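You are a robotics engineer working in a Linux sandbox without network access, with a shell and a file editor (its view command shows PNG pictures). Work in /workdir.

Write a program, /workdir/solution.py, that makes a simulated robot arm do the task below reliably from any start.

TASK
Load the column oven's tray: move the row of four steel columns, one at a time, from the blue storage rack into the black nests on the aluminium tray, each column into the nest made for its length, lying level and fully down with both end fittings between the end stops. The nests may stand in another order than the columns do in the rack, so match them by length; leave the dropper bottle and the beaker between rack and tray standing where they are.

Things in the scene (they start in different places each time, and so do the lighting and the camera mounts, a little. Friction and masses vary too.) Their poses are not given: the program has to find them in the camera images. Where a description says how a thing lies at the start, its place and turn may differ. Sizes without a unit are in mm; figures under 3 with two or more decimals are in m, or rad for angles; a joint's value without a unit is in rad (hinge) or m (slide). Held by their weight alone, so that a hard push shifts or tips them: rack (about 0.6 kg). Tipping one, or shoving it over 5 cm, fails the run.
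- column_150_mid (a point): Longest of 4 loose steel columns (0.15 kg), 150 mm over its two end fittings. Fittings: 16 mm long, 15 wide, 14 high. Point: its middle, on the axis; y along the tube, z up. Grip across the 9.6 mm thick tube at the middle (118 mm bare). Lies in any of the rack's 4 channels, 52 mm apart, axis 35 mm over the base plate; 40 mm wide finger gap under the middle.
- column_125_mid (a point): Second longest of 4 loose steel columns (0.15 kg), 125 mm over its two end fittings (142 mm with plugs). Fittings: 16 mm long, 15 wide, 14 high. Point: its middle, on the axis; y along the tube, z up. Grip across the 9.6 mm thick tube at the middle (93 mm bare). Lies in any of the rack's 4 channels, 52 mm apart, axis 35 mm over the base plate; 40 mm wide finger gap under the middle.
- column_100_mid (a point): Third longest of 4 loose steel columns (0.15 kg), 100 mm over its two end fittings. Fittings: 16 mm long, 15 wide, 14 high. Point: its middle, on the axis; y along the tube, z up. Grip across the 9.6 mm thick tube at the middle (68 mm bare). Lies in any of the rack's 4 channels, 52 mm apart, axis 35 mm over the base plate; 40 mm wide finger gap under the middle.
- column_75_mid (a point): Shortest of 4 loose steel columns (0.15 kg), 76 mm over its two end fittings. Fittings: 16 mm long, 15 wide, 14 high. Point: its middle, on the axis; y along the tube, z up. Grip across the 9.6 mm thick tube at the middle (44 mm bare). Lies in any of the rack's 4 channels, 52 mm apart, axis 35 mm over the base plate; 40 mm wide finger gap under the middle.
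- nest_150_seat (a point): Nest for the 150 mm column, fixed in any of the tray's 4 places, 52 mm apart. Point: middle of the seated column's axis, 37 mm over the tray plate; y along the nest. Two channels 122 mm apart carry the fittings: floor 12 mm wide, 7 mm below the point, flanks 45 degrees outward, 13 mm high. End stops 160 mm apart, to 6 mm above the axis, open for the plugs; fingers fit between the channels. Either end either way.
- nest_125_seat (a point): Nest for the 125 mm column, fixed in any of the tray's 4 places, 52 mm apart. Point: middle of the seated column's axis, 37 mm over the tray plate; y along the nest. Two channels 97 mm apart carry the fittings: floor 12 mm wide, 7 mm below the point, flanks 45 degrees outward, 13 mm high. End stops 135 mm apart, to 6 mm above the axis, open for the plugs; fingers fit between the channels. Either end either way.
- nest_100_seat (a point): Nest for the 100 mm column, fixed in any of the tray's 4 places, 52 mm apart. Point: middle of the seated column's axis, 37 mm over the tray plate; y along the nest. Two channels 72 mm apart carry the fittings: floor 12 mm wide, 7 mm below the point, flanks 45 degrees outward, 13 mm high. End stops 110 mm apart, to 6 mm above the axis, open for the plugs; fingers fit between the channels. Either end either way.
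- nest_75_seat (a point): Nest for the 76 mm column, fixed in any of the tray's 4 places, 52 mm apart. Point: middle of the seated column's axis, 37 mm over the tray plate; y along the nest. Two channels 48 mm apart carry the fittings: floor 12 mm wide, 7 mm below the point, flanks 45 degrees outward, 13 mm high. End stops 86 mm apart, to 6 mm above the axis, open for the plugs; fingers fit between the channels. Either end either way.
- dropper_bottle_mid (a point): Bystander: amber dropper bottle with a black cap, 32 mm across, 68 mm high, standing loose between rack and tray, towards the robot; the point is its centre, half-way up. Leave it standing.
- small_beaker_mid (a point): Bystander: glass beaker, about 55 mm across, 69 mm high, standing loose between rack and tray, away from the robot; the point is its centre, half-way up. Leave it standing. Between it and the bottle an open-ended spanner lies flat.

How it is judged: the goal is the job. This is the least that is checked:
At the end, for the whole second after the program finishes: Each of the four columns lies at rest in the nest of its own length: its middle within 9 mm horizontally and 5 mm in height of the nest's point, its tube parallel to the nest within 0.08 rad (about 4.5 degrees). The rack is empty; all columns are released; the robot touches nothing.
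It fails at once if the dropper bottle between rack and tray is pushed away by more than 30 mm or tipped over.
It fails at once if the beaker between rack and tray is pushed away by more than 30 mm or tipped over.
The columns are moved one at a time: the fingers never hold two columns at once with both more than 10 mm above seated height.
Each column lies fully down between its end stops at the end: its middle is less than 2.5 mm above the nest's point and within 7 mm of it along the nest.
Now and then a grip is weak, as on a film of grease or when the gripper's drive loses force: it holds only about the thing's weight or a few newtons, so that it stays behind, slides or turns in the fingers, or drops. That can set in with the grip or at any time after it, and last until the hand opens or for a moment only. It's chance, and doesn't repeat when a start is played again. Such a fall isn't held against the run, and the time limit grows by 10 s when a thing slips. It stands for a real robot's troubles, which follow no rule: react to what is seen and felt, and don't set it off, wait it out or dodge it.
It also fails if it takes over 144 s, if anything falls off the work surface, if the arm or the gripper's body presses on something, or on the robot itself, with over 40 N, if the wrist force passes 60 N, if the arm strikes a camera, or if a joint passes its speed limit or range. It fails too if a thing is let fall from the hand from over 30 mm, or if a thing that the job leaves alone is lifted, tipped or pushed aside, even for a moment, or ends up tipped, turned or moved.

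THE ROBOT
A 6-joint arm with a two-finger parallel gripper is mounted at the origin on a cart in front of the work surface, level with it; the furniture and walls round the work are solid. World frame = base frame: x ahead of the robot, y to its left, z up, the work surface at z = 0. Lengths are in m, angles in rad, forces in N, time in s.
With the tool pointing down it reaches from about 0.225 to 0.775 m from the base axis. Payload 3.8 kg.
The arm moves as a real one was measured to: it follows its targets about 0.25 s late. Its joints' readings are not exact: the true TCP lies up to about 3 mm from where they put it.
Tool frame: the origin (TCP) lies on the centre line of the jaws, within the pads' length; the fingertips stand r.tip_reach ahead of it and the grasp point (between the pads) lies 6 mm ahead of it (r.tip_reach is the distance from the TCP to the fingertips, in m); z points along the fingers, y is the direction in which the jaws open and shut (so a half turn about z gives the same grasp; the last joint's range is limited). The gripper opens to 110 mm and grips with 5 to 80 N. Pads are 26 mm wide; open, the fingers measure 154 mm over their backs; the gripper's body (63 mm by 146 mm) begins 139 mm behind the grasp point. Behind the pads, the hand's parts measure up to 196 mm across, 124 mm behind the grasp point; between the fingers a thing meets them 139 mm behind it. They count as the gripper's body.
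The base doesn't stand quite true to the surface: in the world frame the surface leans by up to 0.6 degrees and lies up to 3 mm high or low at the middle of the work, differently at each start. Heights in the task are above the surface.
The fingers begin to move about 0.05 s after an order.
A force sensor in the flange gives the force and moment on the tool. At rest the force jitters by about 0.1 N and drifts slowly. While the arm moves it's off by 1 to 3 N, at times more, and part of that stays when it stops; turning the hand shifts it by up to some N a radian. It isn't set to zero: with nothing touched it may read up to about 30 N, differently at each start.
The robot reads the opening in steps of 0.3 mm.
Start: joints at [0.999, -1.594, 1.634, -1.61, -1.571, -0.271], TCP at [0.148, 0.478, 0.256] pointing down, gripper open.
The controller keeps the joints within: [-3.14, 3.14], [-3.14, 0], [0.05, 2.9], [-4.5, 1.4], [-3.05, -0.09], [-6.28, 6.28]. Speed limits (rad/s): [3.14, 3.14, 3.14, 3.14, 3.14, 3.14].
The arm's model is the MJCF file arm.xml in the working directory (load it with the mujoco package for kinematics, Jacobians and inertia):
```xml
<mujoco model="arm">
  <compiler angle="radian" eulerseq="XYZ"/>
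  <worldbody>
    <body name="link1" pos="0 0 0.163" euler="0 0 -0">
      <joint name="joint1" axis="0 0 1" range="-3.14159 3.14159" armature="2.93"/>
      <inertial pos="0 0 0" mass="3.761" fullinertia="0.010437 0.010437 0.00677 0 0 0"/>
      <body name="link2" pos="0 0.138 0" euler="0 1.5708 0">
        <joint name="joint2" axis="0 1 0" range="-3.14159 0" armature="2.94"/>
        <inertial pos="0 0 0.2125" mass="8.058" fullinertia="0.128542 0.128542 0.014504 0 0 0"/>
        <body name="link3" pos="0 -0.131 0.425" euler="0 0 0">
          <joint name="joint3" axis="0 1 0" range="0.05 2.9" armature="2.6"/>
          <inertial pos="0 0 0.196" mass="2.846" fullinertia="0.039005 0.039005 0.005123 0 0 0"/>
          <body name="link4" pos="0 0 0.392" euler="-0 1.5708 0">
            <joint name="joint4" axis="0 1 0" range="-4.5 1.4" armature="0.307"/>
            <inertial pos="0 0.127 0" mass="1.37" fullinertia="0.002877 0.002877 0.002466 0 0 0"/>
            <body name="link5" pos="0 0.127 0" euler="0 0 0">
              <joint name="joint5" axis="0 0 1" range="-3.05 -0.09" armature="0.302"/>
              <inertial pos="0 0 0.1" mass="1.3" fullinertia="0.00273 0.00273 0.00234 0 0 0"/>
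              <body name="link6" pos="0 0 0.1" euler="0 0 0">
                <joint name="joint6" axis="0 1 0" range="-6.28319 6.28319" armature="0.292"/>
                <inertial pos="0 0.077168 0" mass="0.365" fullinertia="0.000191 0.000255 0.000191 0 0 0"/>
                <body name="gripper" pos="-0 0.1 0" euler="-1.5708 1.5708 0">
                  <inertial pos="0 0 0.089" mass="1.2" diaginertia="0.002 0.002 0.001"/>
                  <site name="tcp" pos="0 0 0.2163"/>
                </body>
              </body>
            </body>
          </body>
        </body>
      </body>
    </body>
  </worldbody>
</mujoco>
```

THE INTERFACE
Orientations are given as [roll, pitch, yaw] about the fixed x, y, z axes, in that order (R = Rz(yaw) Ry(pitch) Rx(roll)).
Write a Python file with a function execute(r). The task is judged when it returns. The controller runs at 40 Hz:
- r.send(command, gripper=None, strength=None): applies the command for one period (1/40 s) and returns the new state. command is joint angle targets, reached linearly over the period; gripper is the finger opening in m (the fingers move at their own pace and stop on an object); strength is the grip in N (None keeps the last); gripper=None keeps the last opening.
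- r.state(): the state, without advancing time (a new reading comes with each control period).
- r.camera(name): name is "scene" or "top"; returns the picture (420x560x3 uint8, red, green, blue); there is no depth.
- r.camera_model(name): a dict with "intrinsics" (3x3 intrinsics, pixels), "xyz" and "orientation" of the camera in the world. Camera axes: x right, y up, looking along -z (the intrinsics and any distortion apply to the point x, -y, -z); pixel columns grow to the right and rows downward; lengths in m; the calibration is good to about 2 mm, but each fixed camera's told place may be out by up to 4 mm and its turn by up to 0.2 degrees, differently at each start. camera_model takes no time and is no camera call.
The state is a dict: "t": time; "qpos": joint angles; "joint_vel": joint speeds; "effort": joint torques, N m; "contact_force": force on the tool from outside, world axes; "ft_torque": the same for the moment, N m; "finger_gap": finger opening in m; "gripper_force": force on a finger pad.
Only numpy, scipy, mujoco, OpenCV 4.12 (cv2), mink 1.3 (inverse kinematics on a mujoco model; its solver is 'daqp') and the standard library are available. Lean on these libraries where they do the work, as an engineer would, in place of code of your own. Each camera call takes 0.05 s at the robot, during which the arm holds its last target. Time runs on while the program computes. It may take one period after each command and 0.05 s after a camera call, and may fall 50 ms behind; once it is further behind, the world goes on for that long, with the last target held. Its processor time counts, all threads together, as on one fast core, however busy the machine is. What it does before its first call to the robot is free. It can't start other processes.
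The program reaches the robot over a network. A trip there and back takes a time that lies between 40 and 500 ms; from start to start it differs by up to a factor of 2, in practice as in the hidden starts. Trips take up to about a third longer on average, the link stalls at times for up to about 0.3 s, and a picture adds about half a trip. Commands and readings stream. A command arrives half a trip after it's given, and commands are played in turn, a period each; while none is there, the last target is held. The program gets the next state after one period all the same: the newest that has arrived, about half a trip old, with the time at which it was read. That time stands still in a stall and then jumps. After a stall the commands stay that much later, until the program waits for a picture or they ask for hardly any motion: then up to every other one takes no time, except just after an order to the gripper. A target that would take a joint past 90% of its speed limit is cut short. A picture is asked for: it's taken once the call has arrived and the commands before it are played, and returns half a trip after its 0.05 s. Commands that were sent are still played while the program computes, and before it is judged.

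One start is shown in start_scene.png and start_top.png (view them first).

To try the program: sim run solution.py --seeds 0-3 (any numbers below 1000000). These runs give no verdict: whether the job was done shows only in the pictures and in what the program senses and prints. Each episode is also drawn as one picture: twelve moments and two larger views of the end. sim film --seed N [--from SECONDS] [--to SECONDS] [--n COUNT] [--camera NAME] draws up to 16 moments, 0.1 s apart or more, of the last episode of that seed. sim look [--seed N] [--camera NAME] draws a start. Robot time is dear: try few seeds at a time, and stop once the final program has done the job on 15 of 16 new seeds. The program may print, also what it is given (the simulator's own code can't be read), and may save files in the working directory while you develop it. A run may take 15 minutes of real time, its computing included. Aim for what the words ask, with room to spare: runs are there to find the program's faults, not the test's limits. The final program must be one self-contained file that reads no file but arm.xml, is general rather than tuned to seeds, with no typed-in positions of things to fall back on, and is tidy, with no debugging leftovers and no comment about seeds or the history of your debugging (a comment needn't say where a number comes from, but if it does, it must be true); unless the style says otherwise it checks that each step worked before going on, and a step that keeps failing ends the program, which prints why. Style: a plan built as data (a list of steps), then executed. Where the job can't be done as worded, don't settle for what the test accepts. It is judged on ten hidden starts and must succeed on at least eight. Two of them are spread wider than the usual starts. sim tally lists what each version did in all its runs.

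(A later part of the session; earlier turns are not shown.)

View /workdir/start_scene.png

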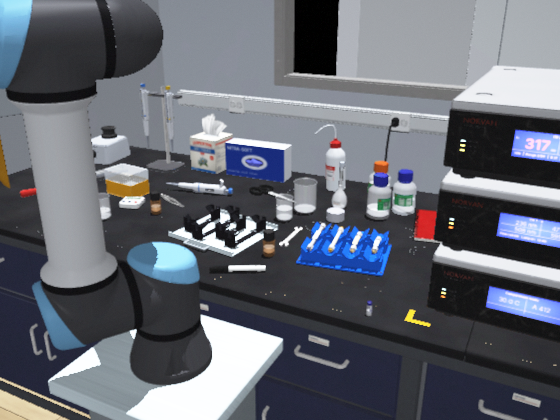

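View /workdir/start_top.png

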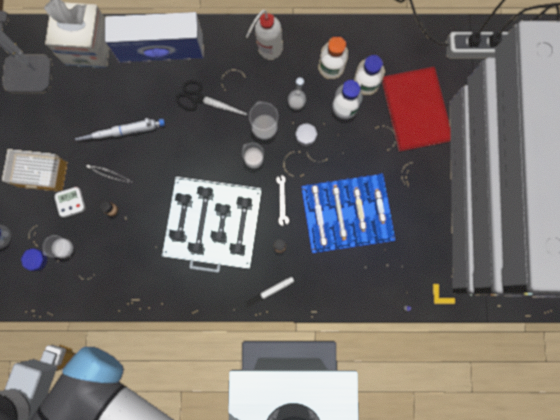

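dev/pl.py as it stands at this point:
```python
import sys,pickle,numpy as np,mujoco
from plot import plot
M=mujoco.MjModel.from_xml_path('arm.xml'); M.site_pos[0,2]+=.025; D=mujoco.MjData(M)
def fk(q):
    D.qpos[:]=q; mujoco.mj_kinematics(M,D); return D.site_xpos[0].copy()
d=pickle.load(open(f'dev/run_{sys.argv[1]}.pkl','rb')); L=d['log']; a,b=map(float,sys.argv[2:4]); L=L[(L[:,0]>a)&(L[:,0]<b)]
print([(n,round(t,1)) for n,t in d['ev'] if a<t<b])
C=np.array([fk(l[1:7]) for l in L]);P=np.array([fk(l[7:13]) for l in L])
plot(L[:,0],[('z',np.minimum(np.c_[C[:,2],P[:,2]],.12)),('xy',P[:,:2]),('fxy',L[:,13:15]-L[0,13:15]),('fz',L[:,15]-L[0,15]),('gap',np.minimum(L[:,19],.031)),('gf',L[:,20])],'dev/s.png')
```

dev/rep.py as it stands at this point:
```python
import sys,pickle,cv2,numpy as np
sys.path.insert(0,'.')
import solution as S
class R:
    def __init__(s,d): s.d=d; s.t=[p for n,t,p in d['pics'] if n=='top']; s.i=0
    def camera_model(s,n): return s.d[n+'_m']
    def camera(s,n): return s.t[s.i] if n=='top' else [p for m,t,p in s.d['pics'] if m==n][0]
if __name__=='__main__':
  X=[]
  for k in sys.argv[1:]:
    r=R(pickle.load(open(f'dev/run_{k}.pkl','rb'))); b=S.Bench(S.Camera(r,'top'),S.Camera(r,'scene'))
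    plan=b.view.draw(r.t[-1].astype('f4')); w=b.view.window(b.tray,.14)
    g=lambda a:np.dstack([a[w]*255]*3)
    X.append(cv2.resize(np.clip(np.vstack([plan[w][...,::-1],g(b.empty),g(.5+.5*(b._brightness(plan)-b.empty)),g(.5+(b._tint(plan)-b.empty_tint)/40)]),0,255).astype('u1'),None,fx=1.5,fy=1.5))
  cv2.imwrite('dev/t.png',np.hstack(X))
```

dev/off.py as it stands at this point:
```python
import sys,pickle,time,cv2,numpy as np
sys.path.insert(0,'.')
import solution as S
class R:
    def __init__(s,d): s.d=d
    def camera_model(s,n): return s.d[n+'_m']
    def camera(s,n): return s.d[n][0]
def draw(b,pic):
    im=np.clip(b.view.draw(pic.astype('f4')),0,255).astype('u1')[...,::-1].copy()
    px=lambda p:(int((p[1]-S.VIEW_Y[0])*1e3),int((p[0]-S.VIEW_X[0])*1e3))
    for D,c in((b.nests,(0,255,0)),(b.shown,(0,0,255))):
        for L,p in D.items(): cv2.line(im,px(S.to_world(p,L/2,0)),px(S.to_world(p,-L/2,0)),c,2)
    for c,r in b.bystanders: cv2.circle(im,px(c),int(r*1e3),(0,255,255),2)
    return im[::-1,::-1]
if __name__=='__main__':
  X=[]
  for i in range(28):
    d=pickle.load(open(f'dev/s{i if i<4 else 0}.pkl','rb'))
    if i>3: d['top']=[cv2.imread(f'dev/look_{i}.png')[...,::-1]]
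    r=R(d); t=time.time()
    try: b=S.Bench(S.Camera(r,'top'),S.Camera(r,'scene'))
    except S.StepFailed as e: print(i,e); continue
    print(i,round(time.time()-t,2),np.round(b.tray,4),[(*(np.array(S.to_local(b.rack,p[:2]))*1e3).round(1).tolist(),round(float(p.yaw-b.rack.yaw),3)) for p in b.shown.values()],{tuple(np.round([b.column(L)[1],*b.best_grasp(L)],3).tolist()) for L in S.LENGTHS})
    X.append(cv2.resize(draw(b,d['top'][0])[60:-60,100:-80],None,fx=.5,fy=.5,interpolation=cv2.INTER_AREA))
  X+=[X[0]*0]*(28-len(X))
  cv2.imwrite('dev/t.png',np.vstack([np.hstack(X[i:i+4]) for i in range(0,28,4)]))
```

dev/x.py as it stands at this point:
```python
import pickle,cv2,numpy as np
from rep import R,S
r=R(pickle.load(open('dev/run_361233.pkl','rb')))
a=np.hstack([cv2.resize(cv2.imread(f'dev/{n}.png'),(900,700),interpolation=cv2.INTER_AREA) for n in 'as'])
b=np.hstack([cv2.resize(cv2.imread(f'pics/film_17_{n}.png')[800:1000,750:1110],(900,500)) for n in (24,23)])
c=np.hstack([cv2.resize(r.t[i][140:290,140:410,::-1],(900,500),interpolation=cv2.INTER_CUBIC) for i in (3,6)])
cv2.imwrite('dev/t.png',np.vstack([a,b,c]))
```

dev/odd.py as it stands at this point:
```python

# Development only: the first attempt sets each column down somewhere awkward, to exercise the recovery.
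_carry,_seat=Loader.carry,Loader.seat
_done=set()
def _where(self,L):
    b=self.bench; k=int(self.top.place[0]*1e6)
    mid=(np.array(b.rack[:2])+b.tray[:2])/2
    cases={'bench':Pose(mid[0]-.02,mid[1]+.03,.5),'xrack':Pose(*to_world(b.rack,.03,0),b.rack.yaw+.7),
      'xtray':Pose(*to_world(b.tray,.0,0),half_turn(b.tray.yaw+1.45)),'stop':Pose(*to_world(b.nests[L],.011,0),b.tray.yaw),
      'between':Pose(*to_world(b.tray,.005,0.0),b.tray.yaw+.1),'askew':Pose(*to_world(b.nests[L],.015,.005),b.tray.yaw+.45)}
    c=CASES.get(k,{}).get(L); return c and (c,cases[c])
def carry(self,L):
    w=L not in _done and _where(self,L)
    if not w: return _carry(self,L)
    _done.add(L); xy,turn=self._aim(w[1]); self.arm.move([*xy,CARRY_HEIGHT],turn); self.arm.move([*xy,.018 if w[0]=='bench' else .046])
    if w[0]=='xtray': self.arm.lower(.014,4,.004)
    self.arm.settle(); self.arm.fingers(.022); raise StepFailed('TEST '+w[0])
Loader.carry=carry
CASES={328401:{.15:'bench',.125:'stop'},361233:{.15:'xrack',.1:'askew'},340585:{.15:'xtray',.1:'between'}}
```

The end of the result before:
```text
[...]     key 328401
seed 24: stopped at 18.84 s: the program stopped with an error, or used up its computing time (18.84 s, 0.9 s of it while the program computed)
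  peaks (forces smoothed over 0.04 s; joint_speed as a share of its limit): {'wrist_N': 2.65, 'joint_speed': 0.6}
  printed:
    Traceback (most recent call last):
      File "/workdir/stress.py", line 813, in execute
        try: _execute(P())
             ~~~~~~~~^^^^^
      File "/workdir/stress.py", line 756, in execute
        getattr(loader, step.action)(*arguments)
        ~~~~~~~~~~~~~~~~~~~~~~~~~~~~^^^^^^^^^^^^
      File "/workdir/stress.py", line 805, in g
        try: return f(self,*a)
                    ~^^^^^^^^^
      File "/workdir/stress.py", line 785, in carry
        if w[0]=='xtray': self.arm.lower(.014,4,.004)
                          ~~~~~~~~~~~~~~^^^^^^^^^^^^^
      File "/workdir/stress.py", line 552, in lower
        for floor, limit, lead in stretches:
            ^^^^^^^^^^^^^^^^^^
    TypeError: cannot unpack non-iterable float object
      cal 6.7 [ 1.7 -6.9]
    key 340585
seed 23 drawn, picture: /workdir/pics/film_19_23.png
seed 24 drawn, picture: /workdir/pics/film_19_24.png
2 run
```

```bash
cd /workdir; python3 dev/pl.py 328401 42 98; sed -i 's/lower(.014,4,.004)/lower((.014,4,.004))/' dev/odd.py; wc solution.py
```

View /workdir/dev/s.png

```text
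[('reach', 49.5), ('grip', 50.5), ('lift', 52.0), ('carry', 53.5), ('seat', 57.9), ('withdraw', 61.5), ('inspect', 61.5), ('reach', 69.5), ('grip', 70.5), ('lift', 71.7), ('carry', 75.3), ('withdraw', 78.2), ('relocate', 78.2), ('reach', 86.5), ('grip', 87.5), ('lift', 88.6), ('carry', 88.9), ('seat', 93.5), ('withdraw', 97.2), ('inspect', 97.2)]
  769  4016 35859 solution.py
```

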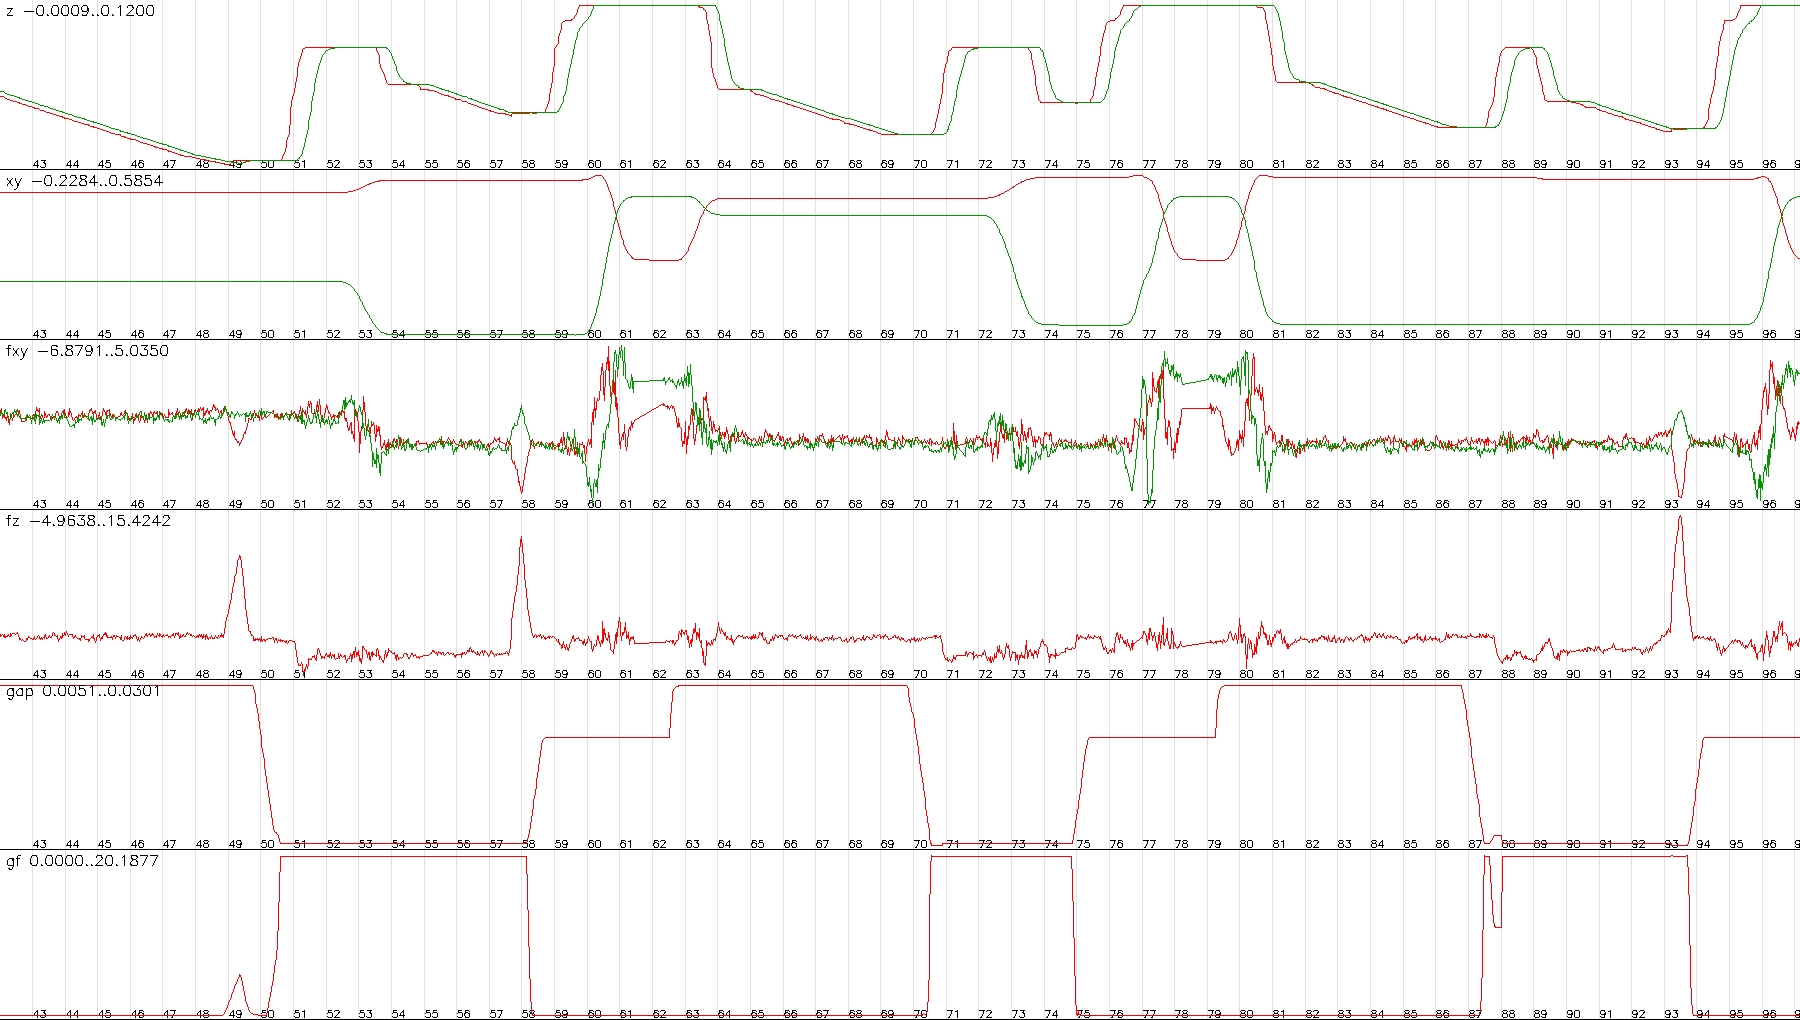

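```bash
cd /workdir; python3 dev/pl.py 328401 14 38; python3 -c "
import pickle,numpy as np
L=pickle.load(open('dev/run_328401.pkl','rb'))['log']; f=np.linalg.norm(L[:,13:16]-L[0,13:16],axis=1); print(L[f>21,0],f.max())"; sim film --seed 23 --from 31.5 --to 36 --n 6
```

View /workdir/dev/s.png

```text
[('reach', 15.3), ('grip', 16.2), ('lift', 17.4), ('withdraw', 20.6), ('relocate', 20.6), ('reach', 28.3), ('grip', 29.2), ('lift', 30.4), ('carry', 35.1), ('withdraw', 37.9), ('relocate', 37.9)]
[32.6333 32.6583 32.6833 32.7083 32.7333 32.7583 32.7833 32.8083 32.8333
 32.8583 32.8833 32.9    32.925  32.95   32.9667 32.9917 33.0167 33.05
 33.075  33.1    33.1333 33.1583 33.1833 33.2083 33.2333 33.2583 33.2917
 33.3167 33.3417 33.3417 33.35   33.375  33.4    33.45   33.475  33.4917
 33.5083 33.5333 33.5583 33.6    33.625  33.6583 33.6833 33.7083 33.7417
 33.7667 33.7917 33.8    33.825  33.85   33.875  33.9    33.925  33.9417
 33.9667 33.9917 34.0333 34.0583 34.0833 34.1167 34.1417 34.1667 34.1833
 34.2083 34.2333 34.2583 34.2833 34.3083 34.3333 34.3583 34.3833 34.3917
 34.4167 34.4417 34.4667 34.5167 34.5417 34.5667 34.5917 34.6167 34.6333
 34.6583 34.6833] 42.09884535044831
picture: /workdir/pics/part_0_23.png
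```

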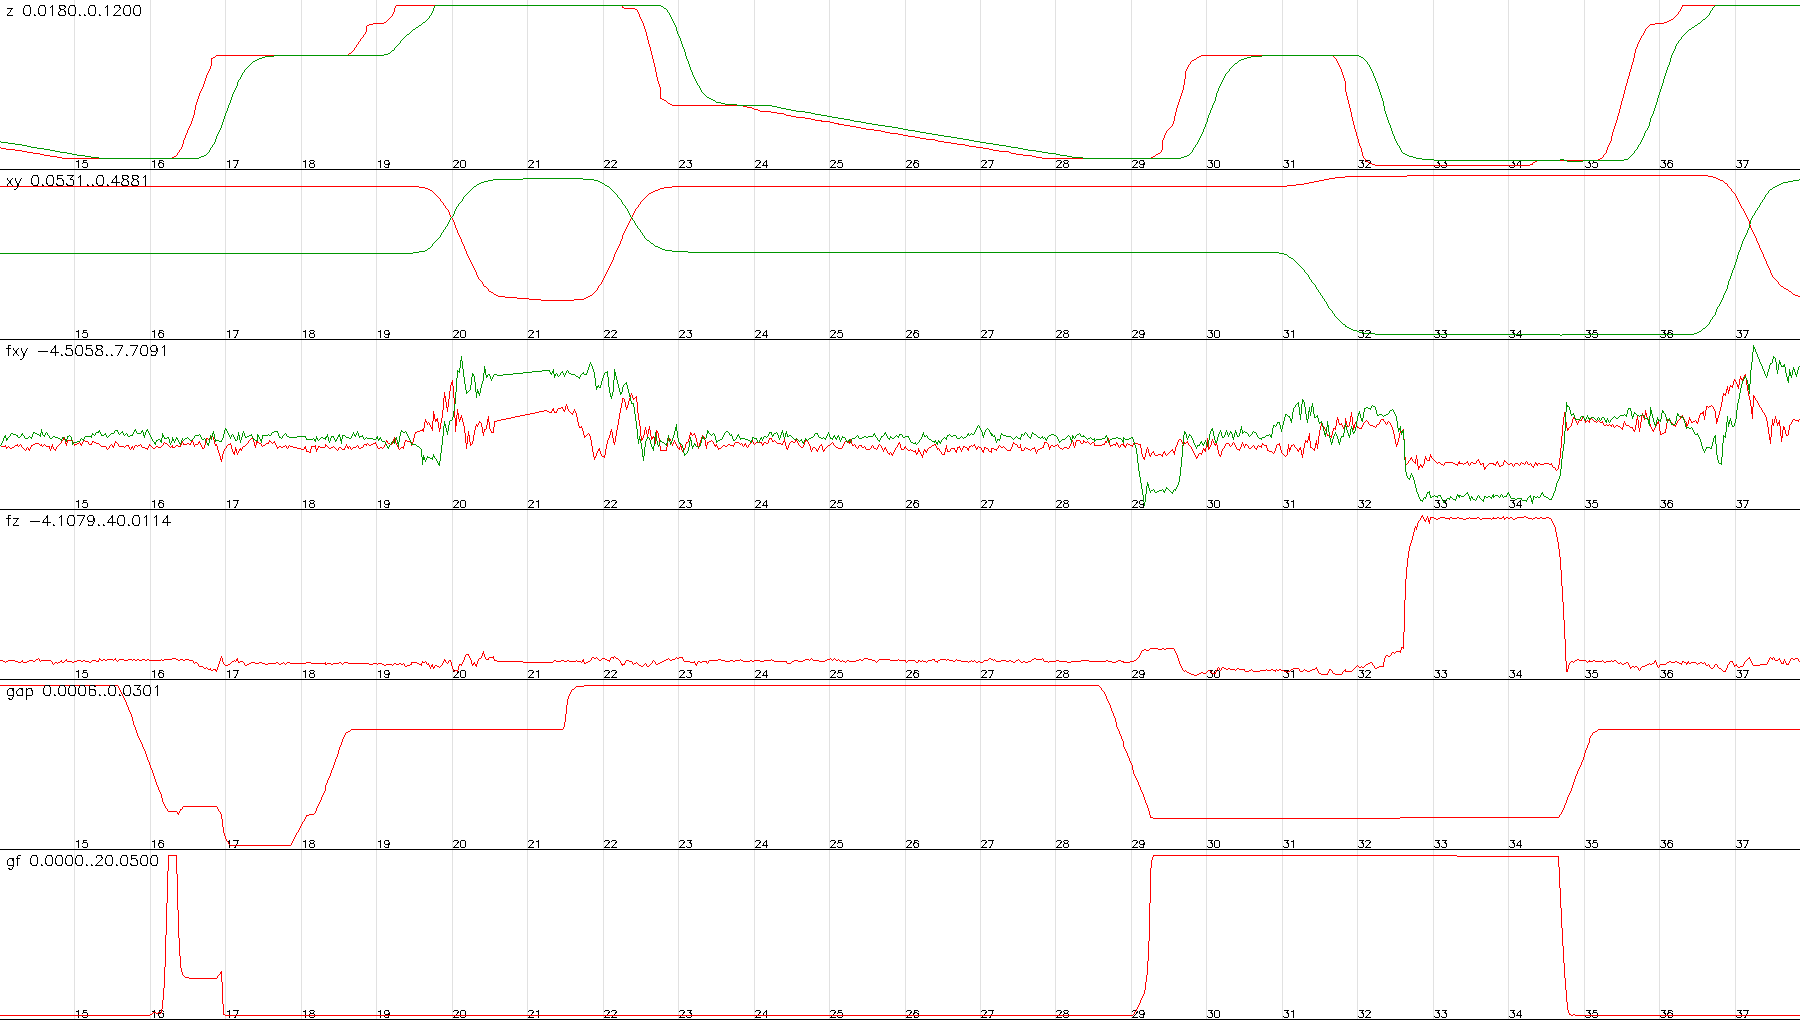

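View /workdir/pics/part_0_23.png

```bash
cd /workdir; sim tally; cat > dev/x.py <<'E'
import pickle,cv2,glob,numpy as np
from rep import R,S
from off import draw
X=[]
for f in sorted(glob.glob('dev/run_*.pkl')):
    r=R(pickle.load(open(f,'rb'))); b=S.Bench(S.Camera(r,'top'),S.Camera(r,'scene')); X.append(cv2.resize(draw(b,r.t[0]),None,fx=.5,fy=.5,interpolation=cv2.INTER_AREA))
cv2.imwrite('dev/t.png',np.vstack([np.hstack(X[i:i+2]) for i in range(0,8,2)]))
E
python3 dev/x.py
```

View /workdir/dev/t.png

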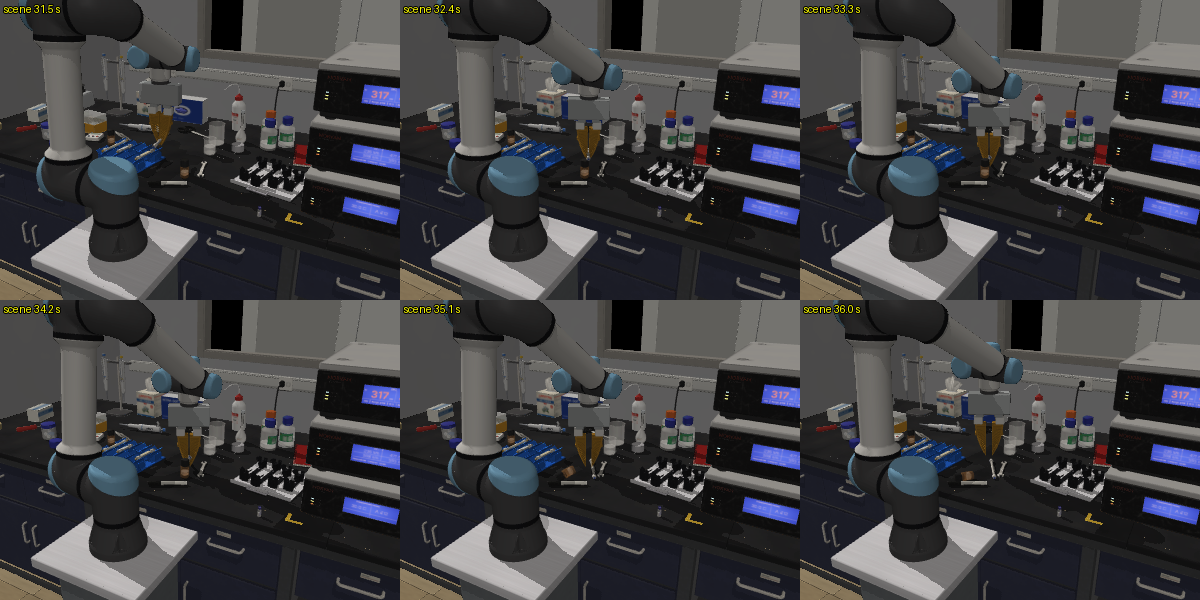

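```text
version 1, cap.py: 4 runs, on seeds 0-3; peak wrist force 0 N, highest fall 0 mm, largest shift of a thing to be left alone 0 mm
version 2, exp1.py: 1 runs, on seeds 0; peak wrist force 29 N, highest fall 0 mm, largest shift of a thing to be left alone 2 mm
version 3, logged.py: 2 runs, on seeds 3-4; peak wrist force 6 N, highest fall 50 mm, largest shift of a thing to be left alone 0 mm
version 4, logged.py: 1 runs, on seeds 4; peak wrist force 20 N, highest fall 0 mm, largest shift of a thing to be left alone 0 mm
version 5, logged.py: 6 runs, on seeds 20-25; peak wrist force 24 N, highest fall 0 mm, largest shift of a thing to be left alone 0 mm
version 6, stress.py: 3 runs, on seeds 21,23-24; peak wrist force 31 N, highest fall 5 mm, largest shift of a thing to be left alone 0 mm
version 7, stress.py: 2 runs, on seeds 23-24; peak wrist force 40 N, highest fall 17 mm, largest shift of a thing to be left alone 123 mm
The program as it stands hasn't run.
```

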